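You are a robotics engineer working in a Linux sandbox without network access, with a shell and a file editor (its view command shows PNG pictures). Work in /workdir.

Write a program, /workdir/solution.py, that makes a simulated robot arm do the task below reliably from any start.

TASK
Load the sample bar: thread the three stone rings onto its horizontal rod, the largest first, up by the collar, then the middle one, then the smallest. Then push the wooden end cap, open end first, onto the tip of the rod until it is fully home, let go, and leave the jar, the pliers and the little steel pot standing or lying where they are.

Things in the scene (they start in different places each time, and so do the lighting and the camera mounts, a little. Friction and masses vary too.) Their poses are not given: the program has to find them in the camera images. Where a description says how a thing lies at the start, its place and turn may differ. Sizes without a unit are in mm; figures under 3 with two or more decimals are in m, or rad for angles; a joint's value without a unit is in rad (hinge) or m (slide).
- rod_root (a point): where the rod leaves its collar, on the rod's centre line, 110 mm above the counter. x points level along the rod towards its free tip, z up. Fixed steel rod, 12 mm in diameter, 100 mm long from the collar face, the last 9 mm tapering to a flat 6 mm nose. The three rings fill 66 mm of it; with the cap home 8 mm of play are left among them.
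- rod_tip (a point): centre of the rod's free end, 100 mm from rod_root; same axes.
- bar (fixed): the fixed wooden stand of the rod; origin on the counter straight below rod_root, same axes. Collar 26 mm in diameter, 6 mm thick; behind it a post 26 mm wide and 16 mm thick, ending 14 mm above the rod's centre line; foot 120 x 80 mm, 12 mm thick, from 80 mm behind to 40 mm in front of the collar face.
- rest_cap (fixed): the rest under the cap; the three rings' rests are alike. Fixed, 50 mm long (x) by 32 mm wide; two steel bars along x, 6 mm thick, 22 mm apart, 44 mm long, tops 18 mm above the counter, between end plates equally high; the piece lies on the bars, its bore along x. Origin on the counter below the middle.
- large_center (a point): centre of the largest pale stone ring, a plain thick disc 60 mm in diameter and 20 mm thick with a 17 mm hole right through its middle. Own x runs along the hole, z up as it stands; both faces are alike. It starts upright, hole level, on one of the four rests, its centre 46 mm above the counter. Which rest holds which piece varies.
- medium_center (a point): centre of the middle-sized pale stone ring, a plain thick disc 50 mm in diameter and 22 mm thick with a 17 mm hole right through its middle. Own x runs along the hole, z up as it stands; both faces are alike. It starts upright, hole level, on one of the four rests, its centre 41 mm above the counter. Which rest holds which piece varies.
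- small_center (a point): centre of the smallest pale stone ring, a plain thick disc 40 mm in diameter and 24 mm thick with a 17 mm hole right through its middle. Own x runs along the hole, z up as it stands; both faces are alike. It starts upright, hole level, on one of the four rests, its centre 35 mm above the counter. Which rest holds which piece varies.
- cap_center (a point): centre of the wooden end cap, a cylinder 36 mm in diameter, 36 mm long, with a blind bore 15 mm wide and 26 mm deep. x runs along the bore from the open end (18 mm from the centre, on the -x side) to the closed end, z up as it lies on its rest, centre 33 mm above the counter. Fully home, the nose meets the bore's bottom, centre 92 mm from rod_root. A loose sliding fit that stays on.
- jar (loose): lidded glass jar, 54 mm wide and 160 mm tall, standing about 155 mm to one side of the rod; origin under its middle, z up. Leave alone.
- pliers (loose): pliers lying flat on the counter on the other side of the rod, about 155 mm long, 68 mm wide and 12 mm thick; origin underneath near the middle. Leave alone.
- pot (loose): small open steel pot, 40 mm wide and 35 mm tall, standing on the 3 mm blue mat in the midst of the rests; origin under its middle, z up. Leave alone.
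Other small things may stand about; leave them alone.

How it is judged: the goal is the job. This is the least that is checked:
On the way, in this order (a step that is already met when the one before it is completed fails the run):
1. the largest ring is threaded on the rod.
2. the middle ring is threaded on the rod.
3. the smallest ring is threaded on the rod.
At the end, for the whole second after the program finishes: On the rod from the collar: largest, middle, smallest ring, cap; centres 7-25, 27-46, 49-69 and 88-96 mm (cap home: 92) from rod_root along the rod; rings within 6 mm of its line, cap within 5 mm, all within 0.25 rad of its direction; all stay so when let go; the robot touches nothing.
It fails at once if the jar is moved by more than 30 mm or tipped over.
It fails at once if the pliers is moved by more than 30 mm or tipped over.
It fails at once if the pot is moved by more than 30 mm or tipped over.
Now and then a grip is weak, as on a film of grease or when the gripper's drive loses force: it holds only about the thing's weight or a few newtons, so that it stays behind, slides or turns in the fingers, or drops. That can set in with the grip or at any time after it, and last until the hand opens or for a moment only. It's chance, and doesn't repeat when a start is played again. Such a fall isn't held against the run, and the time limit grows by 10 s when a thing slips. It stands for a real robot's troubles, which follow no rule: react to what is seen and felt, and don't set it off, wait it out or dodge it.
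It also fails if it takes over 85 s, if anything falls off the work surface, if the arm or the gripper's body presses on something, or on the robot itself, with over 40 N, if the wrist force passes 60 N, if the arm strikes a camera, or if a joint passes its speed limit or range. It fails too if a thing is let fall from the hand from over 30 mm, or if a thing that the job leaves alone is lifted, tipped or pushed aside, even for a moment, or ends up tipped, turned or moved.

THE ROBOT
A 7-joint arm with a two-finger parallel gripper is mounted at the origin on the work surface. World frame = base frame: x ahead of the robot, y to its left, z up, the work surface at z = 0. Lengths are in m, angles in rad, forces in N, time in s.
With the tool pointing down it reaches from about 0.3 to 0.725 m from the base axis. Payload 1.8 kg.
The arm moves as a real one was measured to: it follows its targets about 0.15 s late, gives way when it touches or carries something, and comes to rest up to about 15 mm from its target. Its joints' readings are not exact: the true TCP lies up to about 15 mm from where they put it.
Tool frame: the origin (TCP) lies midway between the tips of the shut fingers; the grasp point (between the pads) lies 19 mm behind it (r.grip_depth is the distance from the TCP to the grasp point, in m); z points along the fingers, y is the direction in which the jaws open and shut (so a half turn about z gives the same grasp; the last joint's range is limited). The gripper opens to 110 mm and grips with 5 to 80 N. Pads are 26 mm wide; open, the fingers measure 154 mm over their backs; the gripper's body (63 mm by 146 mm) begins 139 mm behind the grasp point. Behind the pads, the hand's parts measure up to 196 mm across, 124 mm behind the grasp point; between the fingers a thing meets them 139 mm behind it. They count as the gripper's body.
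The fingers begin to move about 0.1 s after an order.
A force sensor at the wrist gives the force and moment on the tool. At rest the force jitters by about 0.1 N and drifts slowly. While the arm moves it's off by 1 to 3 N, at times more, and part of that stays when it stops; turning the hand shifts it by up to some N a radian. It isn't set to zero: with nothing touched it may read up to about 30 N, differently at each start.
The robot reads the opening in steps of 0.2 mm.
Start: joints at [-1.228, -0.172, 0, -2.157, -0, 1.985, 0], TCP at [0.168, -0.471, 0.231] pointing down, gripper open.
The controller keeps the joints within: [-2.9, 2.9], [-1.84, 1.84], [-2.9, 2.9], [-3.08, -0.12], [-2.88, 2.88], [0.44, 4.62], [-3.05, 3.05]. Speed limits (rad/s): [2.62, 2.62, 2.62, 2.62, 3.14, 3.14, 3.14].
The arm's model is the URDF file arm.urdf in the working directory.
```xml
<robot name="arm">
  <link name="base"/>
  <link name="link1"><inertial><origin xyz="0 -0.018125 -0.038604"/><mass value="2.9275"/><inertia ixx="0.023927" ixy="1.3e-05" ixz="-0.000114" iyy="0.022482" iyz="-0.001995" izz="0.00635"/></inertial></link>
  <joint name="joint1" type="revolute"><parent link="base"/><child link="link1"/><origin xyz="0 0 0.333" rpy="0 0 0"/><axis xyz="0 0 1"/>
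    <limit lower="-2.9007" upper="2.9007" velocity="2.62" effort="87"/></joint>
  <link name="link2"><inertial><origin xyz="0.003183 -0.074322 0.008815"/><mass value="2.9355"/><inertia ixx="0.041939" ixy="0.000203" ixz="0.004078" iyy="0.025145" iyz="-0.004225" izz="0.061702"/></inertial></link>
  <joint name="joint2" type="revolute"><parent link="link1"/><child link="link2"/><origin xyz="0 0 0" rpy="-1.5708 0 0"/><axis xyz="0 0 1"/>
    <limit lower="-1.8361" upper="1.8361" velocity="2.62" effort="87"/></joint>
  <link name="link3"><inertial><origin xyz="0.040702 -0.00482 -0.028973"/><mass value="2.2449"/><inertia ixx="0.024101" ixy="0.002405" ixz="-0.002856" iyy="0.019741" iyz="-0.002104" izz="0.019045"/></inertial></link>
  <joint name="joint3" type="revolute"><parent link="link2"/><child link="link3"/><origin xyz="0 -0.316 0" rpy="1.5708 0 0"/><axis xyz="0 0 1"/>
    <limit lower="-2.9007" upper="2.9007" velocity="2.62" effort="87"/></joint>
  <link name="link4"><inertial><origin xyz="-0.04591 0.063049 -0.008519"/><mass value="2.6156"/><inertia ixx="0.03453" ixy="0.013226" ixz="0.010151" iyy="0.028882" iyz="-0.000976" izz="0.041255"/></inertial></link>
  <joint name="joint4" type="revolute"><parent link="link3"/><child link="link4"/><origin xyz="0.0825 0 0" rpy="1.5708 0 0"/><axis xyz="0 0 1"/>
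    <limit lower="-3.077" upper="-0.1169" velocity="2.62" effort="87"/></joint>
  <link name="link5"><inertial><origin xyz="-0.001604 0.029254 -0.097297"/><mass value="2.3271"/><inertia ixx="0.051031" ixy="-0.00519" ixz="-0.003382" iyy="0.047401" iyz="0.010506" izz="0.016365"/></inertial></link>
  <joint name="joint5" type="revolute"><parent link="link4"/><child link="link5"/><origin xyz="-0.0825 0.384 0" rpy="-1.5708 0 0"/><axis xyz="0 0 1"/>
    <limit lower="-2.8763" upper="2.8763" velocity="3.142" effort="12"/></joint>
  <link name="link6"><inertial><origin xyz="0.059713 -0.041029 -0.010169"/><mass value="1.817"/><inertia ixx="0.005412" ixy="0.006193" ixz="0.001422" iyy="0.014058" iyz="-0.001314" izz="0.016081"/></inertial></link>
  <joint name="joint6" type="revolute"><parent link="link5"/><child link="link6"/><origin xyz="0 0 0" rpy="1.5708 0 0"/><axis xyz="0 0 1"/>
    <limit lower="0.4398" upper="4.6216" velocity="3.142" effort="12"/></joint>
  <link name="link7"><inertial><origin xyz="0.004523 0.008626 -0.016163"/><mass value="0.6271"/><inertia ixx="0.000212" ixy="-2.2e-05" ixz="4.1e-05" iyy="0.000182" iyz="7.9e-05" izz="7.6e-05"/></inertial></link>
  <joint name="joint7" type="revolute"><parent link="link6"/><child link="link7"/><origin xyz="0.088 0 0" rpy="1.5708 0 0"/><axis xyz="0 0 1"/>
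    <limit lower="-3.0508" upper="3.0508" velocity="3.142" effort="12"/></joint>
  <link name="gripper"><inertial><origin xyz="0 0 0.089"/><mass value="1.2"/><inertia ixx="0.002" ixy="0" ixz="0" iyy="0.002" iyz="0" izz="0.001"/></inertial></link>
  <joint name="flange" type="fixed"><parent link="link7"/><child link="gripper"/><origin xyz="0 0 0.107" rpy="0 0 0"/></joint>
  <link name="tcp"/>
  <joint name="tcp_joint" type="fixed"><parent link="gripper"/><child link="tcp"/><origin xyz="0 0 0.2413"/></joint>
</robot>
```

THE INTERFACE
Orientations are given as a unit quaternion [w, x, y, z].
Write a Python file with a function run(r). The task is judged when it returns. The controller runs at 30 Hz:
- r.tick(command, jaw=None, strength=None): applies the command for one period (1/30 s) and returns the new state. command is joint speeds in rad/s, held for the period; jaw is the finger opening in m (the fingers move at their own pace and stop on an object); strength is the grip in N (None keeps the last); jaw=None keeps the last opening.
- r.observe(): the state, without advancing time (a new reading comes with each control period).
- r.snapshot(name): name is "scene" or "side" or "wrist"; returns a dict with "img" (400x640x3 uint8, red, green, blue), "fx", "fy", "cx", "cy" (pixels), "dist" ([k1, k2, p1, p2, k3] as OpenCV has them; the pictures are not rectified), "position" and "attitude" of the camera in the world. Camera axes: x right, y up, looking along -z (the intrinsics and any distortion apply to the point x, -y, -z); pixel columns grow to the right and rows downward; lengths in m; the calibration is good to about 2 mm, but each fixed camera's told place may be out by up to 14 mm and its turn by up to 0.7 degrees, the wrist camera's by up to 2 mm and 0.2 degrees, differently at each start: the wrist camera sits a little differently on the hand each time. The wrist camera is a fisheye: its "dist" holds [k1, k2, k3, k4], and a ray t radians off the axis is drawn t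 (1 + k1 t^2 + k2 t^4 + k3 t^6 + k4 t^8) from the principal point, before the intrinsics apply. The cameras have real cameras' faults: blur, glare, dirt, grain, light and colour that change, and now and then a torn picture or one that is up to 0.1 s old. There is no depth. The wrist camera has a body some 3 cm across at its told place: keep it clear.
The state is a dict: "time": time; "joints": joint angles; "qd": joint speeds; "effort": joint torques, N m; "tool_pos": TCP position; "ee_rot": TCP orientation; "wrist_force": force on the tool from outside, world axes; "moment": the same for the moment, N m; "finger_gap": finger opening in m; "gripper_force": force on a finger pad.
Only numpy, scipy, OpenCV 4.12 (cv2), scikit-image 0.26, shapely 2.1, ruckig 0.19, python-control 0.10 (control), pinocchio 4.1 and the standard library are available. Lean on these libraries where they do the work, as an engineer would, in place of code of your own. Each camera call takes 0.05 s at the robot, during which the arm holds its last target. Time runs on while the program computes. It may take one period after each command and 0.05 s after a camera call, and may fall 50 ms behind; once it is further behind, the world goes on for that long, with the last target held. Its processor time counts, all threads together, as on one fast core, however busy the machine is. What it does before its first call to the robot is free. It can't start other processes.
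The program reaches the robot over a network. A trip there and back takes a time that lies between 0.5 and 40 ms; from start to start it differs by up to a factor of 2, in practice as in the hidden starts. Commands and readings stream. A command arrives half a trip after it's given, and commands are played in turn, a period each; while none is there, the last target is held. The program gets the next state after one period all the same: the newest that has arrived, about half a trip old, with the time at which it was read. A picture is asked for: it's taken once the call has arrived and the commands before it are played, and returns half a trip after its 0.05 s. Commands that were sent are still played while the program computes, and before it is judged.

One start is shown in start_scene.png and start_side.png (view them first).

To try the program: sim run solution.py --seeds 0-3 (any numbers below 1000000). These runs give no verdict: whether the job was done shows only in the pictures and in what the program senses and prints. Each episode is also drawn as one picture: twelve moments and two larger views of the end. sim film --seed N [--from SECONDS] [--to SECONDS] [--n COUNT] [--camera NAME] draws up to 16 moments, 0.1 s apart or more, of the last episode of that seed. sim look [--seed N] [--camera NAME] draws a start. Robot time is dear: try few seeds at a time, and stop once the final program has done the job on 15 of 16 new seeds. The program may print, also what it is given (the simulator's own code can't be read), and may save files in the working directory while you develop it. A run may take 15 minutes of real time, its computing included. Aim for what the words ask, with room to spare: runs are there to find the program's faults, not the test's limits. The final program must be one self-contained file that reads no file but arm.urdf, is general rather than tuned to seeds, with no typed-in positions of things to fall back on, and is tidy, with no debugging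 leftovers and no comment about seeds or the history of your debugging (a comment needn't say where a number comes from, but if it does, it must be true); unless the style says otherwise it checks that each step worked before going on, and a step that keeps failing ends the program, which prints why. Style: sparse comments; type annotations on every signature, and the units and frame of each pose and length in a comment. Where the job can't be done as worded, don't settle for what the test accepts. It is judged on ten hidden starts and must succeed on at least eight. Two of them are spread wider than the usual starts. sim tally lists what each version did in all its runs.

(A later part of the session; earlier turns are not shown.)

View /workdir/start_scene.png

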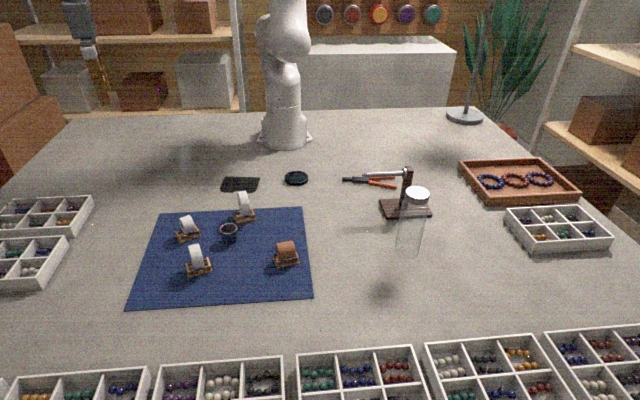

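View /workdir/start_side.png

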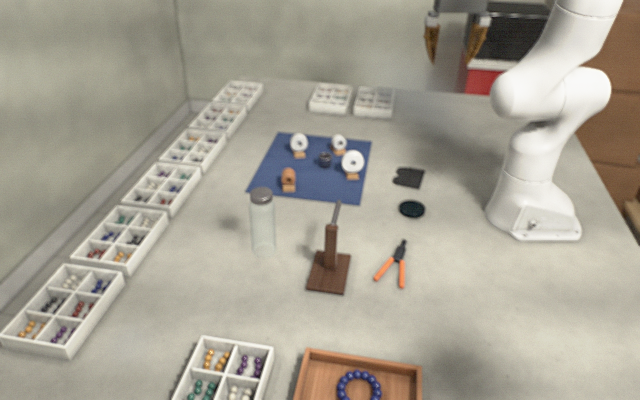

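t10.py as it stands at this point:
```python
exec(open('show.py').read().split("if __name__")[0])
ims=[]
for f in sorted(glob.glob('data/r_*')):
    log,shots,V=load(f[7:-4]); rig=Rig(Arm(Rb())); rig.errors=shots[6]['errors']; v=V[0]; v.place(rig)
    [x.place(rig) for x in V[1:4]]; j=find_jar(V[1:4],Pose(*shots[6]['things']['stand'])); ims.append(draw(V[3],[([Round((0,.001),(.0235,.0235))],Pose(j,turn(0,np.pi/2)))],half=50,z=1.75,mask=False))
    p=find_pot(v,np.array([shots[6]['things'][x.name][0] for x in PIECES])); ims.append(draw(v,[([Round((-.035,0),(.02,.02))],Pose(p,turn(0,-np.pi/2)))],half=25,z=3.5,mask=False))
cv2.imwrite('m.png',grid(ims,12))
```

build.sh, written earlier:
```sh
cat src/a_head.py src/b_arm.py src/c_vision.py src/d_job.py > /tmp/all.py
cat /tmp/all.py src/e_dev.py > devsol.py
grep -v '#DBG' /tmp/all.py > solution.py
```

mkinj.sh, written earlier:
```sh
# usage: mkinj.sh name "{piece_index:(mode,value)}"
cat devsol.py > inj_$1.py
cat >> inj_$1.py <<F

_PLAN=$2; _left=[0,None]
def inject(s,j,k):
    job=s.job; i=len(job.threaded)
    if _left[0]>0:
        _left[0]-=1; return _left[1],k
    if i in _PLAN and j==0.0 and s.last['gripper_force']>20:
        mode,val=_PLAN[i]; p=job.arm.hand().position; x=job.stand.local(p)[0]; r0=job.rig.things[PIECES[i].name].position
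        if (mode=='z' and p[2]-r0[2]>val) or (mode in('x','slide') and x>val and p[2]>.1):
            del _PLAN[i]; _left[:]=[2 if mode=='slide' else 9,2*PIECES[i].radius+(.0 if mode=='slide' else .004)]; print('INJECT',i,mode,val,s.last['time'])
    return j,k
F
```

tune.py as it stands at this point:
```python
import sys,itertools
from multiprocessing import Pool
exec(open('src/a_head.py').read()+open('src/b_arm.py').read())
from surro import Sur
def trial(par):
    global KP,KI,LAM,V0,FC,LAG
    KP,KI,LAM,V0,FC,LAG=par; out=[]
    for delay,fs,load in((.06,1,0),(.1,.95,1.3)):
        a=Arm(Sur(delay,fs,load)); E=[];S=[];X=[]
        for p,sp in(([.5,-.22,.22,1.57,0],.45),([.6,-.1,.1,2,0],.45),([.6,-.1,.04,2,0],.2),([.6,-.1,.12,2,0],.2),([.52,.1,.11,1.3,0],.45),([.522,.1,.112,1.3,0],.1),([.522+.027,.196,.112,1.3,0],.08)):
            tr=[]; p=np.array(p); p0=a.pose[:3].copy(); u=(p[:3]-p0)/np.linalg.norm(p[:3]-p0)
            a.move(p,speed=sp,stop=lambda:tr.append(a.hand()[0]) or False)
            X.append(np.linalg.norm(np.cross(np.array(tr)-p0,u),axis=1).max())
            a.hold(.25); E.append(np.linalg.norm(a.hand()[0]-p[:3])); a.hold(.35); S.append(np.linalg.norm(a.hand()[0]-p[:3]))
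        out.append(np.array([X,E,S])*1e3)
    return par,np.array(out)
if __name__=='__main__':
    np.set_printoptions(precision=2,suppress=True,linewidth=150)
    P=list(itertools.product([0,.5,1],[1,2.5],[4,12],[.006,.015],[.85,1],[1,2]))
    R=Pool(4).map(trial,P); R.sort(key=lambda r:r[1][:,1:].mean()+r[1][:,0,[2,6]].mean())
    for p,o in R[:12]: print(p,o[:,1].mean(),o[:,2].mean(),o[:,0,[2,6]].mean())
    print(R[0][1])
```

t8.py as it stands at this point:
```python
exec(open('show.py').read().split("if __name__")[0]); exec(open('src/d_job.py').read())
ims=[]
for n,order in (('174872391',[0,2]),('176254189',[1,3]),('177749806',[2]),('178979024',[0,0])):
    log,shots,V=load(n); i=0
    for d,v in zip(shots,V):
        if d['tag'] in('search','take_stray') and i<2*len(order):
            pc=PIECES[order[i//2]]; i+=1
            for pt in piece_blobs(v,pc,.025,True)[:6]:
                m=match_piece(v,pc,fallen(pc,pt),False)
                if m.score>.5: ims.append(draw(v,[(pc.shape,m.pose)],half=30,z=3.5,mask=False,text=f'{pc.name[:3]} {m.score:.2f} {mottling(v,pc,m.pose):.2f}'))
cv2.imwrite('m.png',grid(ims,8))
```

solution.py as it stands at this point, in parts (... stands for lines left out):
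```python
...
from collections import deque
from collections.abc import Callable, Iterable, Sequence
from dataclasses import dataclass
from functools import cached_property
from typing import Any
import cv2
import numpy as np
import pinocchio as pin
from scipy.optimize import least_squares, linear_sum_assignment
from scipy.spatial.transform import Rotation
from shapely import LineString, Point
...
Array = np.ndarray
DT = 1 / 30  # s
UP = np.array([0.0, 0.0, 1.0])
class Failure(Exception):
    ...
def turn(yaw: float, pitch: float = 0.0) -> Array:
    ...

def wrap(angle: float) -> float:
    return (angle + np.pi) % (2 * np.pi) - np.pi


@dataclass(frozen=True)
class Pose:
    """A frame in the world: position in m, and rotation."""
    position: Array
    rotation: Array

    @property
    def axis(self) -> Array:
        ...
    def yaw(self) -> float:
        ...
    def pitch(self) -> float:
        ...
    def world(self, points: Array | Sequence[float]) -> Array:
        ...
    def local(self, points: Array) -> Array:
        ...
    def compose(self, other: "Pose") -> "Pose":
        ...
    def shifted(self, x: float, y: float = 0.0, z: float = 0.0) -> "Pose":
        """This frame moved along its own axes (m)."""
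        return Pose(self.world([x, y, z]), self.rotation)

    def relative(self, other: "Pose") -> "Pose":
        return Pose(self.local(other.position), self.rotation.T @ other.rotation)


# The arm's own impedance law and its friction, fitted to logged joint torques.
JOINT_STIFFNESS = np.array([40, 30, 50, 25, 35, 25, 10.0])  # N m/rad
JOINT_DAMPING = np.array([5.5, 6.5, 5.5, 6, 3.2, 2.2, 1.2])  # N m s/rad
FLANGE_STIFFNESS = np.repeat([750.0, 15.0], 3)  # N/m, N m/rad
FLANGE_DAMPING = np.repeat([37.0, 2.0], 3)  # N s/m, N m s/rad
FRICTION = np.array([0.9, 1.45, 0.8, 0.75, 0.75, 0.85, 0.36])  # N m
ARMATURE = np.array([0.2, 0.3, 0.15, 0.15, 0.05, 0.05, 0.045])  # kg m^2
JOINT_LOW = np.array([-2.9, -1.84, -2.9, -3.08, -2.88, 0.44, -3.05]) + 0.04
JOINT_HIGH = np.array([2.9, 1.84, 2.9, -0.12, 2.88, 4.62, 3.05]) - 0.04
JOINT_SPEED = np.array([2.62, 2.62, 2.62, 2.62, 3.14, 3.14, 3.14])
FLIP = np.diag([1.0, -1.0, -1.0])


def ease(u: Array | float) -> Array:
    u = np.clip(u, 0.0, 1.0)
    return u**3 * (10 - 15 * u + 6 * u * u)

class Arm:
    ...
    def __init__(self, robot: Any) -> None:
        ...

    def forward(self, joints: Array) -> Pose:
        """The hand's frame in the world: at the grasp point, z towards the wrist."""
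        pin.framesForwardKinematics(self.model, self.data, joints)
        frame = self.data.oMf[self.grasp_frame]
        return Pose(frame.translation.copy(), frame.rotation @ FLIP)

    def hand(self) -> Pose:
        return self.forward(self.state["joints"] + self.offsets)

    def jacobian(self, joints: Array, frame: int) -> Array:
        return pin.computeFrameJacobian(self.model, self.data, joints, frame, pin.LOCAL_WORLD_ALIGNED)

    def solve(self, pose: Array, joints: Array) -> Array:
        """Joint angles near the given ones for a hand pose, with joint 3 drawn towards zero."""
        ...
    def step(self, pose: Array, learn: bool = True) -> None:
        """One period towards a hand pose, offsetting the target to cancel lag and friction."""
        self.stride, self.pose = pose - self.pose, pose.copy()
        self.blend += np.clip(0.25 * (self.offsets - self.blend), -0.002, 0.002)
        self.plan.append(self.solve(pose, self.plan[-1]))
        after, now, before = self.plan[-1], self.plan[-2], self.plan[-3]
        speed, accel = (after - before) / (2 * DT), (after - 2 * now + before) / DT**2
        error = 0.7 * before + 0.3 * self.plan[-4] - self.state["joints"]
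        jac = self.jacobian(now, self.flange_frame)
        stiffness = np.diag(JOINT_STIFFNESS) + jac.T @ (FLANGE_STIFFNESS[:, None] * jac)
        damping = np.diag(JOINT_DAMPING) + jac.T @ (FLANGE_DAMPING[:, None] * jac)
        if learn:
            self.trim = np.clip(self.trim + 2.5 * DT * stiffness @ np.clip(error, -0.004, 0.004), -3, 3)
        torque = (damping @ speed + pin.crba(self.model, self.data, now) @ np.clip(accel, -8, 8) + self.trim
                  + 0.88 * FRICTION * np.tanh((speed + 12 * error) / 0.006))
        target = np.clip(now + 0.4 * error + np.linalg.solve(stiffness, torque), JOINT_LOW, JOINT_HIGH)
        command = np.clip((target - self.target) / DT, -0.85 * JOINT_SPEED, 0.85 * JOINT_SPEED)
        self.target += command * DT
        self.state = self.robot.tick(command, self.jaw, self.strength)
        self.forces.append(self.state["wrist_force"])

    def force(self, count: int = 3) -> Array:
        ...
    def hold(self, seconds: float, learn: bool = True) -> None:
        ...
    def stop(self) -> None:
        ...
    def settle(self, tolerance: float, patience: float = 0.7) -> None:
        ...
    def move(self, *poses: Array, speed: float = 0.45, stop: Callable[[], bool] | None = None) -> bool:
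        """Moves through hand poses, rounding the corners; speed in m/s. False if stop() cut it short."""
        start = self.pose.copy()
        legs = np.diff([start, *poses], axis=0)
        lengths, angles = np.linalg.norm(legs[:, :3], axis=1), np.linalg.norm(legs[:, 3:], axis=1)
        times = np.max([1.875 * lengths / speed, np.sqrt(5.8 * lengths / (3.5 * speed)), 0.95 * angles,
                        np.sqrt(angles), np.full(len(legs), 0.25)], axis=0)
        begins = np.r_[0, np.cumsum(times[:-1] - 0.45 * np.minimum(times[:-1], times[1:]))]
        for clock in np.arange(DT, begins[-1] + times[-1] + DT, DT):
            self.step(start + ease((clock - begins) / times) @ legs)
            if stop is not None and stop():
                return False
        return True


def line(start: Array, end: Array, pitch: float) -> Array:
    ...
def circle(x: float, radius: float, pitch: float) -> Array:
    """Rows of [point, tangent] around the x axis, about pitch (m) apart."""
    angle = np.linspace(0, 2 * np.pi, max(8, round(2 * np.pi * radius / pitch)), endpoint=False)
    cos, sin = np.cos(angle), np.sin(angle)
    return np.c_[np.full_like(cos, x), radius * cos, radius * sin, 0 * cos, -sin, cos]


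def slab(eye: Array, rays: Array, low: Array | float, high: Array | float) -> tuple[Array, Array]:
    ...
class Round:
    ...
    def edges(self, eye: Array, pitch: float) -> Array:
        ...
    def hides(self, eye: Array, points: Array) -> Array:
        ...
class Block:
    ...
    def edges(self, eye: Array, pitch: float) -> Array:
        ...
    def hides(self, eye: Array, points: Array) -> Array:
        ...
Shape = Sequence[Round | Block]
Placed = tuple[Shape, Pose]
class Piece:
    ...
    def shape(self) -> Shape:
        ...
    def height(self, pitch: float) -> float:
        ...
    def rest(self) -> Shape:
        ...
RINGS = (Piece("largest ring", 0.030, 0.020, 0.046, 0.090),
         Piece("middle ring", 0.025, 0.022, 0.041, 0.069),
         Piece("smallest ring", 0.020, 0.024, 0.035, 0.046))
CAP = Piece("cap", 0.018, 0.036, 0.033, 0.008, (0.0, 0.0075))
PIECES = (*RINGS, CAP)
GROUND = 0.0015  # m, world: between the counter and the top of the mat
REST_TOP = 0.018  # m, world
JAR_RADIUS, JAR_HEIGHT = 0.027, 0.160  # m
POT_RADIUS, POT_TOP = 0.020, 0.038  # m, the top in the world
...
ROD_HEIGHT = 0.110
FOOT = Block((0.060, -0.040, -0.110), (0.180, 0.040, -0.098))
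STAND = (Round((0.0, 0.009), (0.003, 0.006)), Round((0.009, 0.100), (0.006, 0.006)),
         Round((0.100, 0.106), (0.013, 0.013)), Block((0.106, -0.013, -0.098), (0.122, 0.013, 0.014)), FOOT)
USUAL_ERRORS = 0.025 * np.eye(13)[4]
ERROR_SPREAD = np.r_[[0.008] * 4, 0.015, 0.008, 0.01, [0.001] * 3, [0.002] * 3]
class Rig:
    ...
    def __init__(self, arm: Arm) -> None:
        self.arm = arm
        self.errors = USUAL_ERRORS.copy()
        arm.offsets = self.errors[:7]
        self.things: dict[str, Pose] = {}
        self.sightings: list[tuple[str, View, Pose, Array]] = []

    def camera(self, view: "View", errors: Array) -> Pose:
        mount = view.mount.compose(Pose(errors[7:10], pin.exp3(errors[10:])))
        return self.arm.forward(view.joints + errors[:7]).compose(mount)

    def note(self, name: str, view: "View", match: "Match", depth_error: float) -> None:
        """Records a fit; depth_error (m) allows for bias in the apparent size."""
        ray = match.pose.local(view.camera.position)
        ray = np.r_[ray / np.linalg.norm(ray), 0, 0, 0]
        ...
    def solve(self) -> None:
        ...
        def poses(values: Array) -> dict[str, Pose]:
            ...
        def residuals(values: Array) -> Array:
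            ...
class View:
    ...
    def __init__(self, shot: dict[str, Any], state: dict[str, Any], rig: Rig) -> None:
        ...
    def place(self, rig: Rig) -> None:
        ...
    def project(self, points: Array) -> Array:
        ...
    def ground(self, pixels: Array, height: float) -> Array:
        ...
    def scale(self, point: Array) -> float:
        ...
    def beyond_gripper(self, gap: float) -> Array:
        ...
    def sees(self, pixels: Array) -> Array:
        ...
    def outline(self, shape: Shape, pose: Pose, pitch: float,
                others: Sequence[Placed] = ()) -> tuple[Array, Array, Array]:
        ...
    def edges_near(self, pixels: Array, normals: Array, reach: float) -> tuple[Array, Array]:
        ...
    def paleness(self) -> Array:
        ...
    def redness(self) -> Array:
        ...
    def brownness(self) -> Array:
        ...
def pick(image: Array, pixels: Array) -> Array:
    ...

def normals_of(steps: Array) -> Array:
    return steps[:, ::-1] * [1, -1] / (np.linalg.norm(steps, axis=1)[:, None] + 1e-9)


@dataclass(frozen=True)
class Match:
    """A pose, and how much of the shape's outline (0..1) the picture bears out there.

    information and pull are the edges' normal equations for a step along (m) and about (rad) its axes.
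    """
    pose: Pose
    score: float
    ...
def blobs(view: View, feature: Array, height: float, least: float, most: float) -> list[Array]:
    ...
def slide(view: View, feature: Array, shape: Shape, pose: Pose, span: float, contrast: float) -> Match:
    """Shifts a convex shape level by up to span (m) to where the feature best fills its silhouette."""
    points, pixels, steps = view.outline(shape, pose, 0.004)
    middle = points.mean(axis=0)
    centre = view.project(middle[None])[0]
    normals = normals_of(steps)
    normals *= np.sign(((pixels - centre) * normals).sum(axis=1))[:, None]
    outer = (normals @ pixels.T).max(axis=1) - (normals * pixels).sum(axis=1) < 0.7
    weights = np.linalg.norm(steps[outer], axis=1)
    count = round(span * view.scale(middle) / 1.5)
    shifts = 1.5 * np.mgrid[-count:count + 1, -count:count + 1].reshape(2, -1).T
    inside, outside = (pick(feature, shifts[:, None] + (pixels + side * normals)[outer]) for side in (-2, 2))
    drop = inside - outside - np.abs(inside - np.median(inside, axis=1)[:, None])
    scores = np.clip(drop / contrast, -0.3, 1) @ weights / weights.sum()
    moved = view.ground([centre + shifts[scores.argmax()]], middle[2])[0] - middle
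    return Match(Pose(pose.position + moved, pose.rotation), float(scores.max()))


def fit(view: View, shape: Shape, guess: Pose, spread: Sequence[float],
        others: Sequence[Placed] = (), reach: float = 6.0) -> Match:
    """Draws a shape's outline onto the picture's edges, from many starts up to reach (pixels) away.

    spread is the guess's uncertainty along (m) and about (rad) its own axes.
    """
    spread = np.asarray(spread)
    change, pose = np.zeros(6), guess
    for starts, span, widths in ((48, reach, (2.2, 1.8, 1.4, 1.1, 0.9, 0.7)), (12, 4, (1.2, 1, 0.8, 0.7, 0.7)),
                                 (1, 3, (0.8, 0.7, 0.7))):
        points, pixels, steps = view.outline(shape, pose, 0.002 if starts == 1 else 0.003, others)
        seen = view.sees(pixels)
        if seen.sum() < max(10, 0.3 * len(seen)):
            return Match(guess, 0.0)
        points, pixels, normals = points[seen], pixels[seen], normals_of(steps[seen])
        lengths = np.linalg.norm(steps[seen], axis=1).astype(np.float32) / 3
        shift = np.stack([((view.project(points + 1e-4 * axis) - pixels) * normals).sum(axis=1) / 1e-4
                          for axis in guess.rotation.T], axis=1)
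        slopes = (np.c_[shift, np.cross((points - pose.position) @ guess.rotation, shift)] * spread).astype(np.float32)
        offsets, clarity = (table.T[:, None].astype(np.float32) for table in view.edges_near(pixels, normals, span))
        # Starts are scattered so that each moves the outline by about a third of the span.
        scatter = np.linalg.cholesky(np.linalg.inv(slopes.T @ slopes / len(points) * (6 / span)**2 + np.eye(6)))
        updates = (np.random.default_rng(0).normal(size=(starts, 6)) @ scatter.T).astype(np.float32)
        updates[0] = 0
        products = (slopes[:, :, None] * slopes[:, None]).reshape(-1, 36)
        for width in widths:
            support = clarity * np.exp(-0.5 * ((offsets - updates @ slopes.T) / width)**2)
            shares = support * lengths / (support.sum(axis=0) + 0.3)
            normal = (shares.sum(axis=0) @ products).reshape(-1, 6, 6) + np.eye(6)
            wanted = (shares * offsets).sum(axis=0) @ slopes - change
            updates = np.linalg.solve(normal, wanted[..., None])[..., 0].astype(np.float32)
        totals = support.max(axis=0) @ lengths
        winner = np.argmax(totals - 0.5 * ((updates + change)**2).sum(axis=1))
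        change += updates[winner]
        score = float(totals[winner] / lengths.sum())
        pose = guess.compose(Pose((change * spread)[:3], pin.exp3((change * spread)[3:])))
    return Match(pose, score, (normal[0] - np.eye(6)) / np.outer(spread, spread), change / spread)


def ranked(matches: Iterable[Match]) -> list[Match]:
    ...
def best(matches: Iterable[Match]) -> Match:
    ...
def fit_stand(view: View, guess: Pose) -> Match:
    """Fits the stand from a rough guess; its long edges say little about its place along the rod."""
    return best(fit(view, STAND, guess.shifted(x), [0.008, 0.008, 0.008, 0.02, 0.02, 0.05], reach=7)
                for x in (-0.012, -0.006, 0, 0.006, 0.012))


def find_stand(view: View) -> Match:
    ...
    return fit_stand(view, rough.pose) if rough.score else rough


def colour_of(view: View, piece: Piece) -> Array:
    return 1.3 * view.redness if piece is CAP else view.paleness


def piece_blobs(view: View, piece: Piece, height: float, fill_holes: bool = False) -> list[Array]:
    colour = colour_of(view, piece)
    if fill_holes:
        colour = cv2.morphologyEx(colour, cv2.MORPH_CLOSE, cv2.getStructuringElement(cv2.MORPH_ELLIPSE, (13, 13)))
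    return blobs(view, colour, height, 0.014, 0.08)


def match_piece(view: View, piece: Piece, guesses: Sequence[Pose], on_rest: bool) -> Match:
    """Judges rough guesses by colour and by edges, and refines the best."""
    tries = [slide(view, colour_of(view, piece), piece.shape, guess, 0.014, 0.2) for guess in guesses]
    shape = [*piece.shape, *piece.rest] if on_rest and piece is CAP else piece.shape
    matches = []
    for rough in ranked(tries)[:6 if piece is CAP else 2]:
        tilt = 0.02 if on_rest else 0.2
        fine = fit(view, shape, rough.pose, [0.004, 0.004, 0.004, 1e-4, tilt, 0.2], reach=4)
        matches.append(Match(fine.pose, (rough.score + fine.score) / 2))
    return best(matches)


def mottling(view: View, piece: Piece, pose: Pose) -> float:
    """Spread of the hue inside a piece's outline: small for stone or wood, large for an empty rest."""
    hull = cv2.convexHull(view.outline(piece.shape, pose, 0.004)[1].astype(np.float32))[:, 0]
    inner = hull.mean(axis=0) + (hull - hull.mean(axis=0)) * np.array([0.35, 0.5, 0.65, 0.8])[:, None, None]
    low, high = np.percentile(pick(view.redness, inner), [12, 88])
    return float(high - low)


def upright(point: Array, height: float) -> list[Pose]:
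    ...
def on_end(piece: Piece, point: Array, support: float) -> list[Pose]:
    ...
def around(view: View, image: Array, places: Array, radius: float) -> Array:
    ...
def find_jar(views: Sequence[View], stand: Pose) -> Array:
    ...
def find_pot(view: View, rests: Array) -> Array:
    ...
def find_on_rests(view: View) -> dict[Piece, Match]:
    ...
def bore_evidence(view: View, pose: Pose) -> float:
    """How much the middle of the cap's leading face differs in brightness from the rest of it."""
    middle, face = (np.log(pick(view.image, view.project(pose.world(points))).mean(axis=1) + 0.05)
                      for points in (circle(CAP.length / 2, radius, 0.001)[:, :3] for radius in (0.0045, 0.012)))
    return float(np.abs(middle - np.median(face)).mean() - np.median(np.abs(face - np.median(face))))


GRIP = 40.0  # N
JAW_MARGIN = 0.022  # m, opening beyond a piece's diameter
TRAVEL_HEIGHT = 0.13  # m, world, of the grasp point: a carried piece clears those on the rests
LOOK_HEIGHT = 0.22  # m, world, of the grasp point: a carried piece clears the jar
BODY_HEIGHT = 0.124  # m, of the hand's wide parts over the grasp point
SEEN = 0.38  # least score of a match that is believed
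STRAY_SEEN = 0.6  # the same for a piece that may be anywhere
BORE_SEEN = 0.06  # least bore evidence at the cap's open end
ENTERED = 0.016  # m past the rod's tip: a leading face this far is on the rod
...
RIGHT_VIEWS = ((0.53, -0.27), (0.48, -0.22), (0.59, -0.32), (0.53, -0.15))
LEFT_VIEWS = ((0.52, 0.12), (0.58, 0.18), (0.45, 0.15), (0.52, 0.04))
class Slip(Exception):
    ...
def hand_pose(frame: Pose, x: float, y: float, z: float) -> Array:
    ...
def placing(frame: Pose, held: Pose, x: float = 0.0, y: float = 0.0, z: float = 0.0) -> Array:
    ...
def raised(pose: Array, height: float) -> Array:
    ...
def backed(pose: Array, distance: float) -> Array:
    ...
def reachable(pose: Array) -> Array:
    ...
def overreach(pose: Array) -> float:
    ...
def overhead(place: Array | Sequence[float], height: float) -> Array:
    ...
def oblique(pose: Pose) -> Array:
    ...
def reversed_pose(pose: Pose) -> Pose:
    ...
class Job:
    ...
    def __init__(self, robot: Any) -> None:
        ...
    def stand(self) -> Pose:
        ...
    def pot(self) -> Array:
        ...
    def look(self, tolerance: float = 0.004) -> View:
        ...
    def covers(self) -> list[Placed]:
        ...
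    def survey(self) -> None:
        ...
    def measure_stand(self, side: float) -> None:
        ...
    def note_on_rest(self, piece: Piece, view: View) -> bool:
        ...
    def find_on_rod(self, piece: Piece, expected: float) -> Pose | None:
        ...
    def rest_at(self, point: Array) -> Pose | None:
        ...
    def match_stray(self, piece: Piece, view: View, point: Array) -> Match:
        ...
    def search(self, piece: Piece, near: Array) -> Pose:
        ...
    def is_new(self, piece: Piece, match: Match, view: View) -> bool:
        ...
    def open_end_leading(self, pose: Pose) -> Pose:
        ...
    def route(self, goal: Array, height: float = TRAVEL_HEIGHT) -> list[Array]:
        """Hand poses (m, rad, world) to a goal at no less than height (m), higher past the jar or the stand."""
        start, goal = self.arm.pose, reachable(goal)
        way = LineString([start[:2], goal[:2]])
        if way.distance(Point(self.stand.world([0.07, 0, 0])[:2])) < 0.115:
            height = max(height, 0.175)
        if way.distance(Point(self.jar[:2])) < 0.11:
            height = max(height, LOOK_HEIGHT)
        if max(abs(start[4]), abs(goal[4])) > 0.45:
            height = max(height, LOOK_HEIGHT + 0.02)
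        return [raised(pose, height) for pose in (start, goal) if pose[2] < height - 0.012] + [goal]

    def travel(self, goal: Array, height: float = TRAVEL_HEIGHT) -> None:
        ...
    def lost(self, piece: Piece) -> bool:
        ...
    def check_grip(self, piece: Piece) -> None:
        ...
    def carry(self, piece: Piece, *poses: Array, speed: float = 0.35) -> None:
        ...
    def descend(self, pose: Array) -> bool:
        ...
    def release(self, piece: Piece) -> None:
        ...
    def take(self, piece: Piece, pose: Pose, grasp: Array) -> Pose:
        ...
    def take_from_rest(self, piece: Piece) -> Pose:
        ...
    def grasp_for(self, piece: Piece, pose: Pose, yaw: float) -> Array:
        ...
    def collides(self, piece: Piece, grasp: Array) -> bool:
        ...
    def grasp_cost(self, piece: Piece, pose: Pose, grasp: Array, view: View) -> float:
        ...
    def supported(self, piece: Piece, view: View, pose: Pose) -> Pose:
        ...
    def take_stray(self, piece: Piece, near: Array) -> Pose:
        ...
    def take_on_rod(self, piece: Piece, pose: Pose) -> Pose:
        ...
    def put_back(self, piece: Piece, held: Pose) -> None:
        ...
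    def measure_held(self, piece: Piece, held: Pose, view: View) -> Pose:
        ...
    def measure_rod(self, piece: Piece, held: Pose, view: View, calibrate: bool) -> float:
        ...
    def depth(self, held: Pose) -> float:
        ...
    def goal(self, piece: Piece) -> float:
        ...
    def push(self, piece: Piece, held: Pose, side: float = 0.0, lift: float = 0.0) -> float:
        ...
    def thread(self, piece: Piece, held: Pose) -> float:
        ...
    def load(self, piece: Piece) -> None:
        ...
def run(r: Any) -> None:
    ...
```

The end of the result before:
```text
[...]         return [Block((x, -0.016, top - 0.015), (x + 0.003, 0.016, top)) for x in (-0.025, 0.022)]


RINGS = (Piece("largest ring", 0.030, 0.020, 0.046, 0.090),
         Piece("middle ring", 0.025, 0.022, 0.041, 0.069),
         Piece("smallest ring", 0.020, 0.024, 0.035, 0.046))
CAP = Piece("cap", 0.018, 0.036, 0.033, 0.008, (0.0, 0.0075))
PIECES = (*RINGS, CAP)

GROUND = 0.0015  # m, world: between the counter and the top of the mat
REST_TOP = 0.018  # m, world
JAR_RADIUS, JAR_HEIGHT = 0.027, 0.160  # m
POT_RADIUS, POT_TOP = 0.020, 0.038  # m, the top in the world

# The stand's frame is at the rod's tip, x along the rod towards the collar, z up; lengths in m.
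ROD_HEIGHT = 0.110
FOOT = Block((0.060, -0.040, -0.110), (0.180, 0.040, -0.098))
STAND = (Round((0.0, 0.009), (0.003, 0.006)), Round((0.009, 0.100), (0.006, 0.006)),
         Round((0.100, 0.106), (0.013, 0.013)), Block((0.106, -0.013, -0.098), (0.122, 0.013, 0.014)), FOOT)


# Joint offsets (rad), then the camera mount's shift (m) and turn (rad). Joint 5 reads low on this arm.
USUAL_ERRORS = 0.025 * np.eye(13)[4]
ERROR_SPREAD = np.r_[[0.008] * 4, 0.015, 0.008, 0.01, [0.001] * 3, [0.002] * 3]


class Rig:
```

```bash
cd /workdir; python3 - <<'E'
def sub(s,a,b):
    assert a in s,a
    return s.replace(a,b)
a=open('src/b_arm.py').read()
a=sub(a,'''        for clock in np.arange(DT, begins[-1] + times[-1] + DT, DT):
            self.step(start + ease((clock - begins) / times) @ legs)
''','''        clock, rate = 0.0, 1.0
        while clock < begins[-1] + times[-1]:
            clock += rate * DT
            self.step(start + ease((clock - begins) / times) @ legs)
            share = np.max(np.abs(self.plan[-1] - self.plan[-2]) / (DT * JOINT_SPEED))
            rate = np.clip(rate * 0.6 / max(share, 1e-6), 0.3, min(1.0, rate + 0.05))
''')
a=sub(a,'''"""Moves through hand poses, rounding the corners; speed in m/s. False if stop() cut it short."""''','''"""Moves through hand poses, rounding the corners, at speed (m/s) or as the joints allow.

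        Returns False if stop() cut it short.
        """''')
a=sub(a,"-0.85 * JOINT_SPEED, 0.85 * JOINT_SPEED","-0.78 * JOINT_SPEED, 0.78 * JOINT_SPEED")
a=sub(a,"# The arm's own impedance law and its friction, fitted to logged joint torques.","# Approximate model of the arm's own impedance control and of its joints.")
a=sub(a,"3.05]) - 0.04\n","3.05]) - 0.04  # rad\n"); a=sub(a,"-3.05]) + 0.04\n","-3.05]) + 0.04  # rad\n"); a=sub(a,"3.14, 3.14, 3.14])\n","3.14, 3.14, 3.14])  # rad/s\n")
a=sub(a,"    def hand(self) -> Pose:\n",'    def hand(self) -> Pose:\n        """Where the hand is now (m, world)."""\n')
a=sub(a,"at the grasp point, z towards the wrist","at the grasp point (m), z towards the wrist")
open('src/b_arm.py','w').write(a)
d=open('src/d_job.py').read()
d=sub(d,'''        return [raised(pose, height) for pose in (start, goal) if pose[2] < height - 0.012] + [goal]
''','''        poses = [raised(start, height)] if start[2] < height - 0.012 else []
        if abs(goal[3] - start[3]) > 1.2 and max(abs(start[4]), abs(goal[4])) > 0.3:
            poses.append(raised((start + goal) / 2 * [1, 1, 1, 1, 0], height))  # upright through a wide turn
        if goal[2] < height - 0.012:
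            poses.append(raised(goal, height))
        return [*poses, goal]
''')
open('src/d_job.py','w').write(d)
h=open('src/a_head.py').read()
h=sub(h,'"""A frame in the world: position in m, and rotation."""','"""A frame in its parent, the world unless said otherwise: position in m, and rotation."""')
open('src/a_head.py','w').write(h)
v=open('src/c_vision.py').read()
import re
v=re.sub(r'\bpitch\b(?=: float\) -> Array|: float,\n| \(m\) apart|\)\)\n    share|\)\), endpoint|\)\n            if sign|\)\] if hole|\)\)\n        return np.vstack|\)\n            for cover| \* rows)','spacing',v)
v=sub(v,'"""Rows of [point, tangent], about spacing (m) apart."""','"""Rows of [point, tangent] between two points (m, any frame), about spacing (m) apart."""')
v=sub(v,'around the x axis, about','around a frame\'s x axis, about')
v=sub(v,'''in m."""
    ends''','''in m.

    edges() and hides() take the eye and the points (m) in that frame, here and in Block.
    """
    ends''')
v=sub(v,"    def camera(self, view: \"View\", errors: Array) -> Pose:\n","    def camera(self, view: \"View\", errors: Array) -> Pose:\n        \"\"\"The camera's pose (m, world) at a view, given these errors.\"\"\"\n")
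v=sub(v,"        self.things: dict[str, Pose] = {}\n","        self.things: dict[str, Pose] = {}  # m, world\n")
v=sub(v,'"""Fits the stand from a rough guess;','"""Fits the stand from a rough guess (m, world);')
v=sub(v,"Judges rough guesses by","Judges rough guesses (m, world) by")
v=sub(v,"spread is the guess's uncertainty along","The guess is a world pose; spread is its uncertainty along")
v=sub(v,"Shifts a convex shape level by","Shifts a convex shape's world pose level by")
v=sub(v,"hue inside a piece's outline:","hue in a piece's outline at a world pose:")
v=sub(v,"How much the middle of the cap's leading face differs in brightness from the rest of it.","How much the middle of the cap's leading face, at a world pose, differs in brightness from the rest of it.")
v=sub(v,"fill_holes: bool = False) -> list[Array]:\n","fill_holes: bool = False) -> list[Array]:\n    \"\"\"World points (m) at this height where there is something of a piece's colour and size.\"\"\"\n")
v=sub(v,'"""A pose, and how','"""A world pose (m), and how')
open('src/c_vision.py','w').write(v)
E
grep -n "pitch\|spacing" src/c_vision.py; sh build.sh; awk 'length>120{print FILENAME": "FNR": "length}' solution.py;  sed -i "s/(-.002 if mode=='slide'/(.002 if mode=='slide'/" mkinj.sh
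sh mkinj.sh a "{0:('slide',-0.08),1:('slide',-0.05),2:('slide',-0.05),3:('slide',-0.05)}"; cat >> inj_a.py <<'E'
_oe=Job.open_end_leading
Job.open_end_leading=lambda s,p:_oe(s,reversed_pose(p))
E
python3 t10.py && sim run inj_a.py --seeds 41 > out.txt; grep -v '^     \(rest\|cal\|rod\)\|found' out.txt | cut -c1-200
```

```text
1:def line(start: Array, end: Array, spacing: float) -> Array:
2:    """Rows of [point, tangent] between two points (m, any frame), about spacing (m) apart."""
4:    count = max(1, round(length / spacing))
9:def circle(x: float, radius: float, spacing: float) -> Array:
10:    """Rows of [point, tangent] around a frame's x axis, about spacing (m) apart."""
11:    angle = np.linspace(0, 2 * np.pi, max(8, round(2 * np.pi * radius / spacing)), endpoint=False)
32:    def edges(self, eye: Array, spacing: float) -> Array:
35:            rim = circle(end, radius, spacing)
37:                rows += [rim, circle(end, hole, spacing)] if hole else [rim]
45:                rows.append(line(corners[0], corners[1], spacing))
63:    def edges(self, eye: Array, spacing: float) -> Array:
72:                    rows.append(line(corners[0], corners[1], spacing))
100:    def height(self, pitch: float) -> float:
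101:        """Height (m) of its centre over a flat support when its bore dips by pitch (rad)."""
102:        return self.radius * np.cos(pitch) + self.length / 2 * abs(np.sin(pitch))
230:    def outline(self, shape: Shape, pose: Pose, spacing: float,
236:            rows = part.edges(eye, spacing)
244:        steps = self.project(points + spacing * rows[:, 3:] @ pose.rotation.T) - pixels
435:    pitches = (np.pi / 2, -np.pi / 2) if piece is CAP else (np.pi / 2,)
436:    return [Pose(np.r_[point[:2], support + piece.length / 2], turn(0.0, pitch)) for pitch in pitches]
seed 41: ran (63.2 s, 1.3 s of it while the program computed)
  peaks (forces smoothed over 0.04 s; joint_speed as a share of its limit): {'wrist_N': 8.6, 'joint_speed': 0.59}
  printed:
    log 198180502
    stand 0.46 [0.624 0.249 0.114] 1.84
    jar [ 0.02  -0.158  0.05 ]
     grip 0.0572 39.8
    INJECT 0 slide -0.08 15.9333
     held 0.83 [0.5 0.  0. ] [ 0.5  1.6 -1.8] -0.002 -0.006
     push 88.9 [90.3 -0.5  0. ] peak [1.8 0.7 0.5] at [88.9 -0.6 -0.1]
     held 0.7 [ 1.   1.4 -0.1] [ 0.9  1.6 -0.8] -0.002 -0.01
     on rod 0.66 [89.3  0.8 -2.5] -0.01 t 21.4417
     grip 0.0473 39.6
    INJECT 1 slide -0.05 27.675
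     held 0.74 [ 0.3  0.  -0.1] [-0.1  1.7 -4.4] -0.001 0.007
     push 66.1 [67.2 -0.3  0. ] peak [1.  0.6 0.5] at [66.1 -0.3  0. ]
     held 0.71 [ 1.2  1.3 -0.4] [2.9 2.1 1.7] -0.001 0.035
     on rod 0.66 [66.7 -0.2 -2.5] -0.04 t 32.4167
     grip 0.037 39.4
    INJECT 2 slide -0.05 39.8917
     held 0.69 [0.1 0.  0.3] [ 0.6 -0.1 -1.5] -0.001 0.009
     push 43.4 [42.3 -0.2  0. ] peak [1.1 0.6 0.6] at [43.4 -0.3  0.1]
     held 0.68 [ 1.  -0.3  0.1] [ 1.6 -0.2  0.2] -0.001 0.003
     on rod 0.73 [43.4  0.2 -2.5] -0.01 t 44.725
     bore -0.05
     bore 0.3
     grip 0.0324 40.0
    INJECT 3 slide -0.05 56.475
      wide 0.32 0.83
     held 0.83 [-0.1  0.   0.3] [  0.6   0.7 -11.1] 0.0 0.261
      moved
     push 7.9 [15.4 -0.2  1.1] peak [5.2 1.1 2.3] at [ 7.9 -0.4  1. ]
     held 0.78 [ 1.   0.6 -9.8] [  0.6   0.5 -10.1] 0.261 0.264
     on rod 0.7 [ 5.4 -0.1 -1.5] -0.02 t 61.85
    Done: the three rings and the cap are on the rod.
seed 41 drawn, picture: /workdir/pics/film_34_41.png
1 run
```

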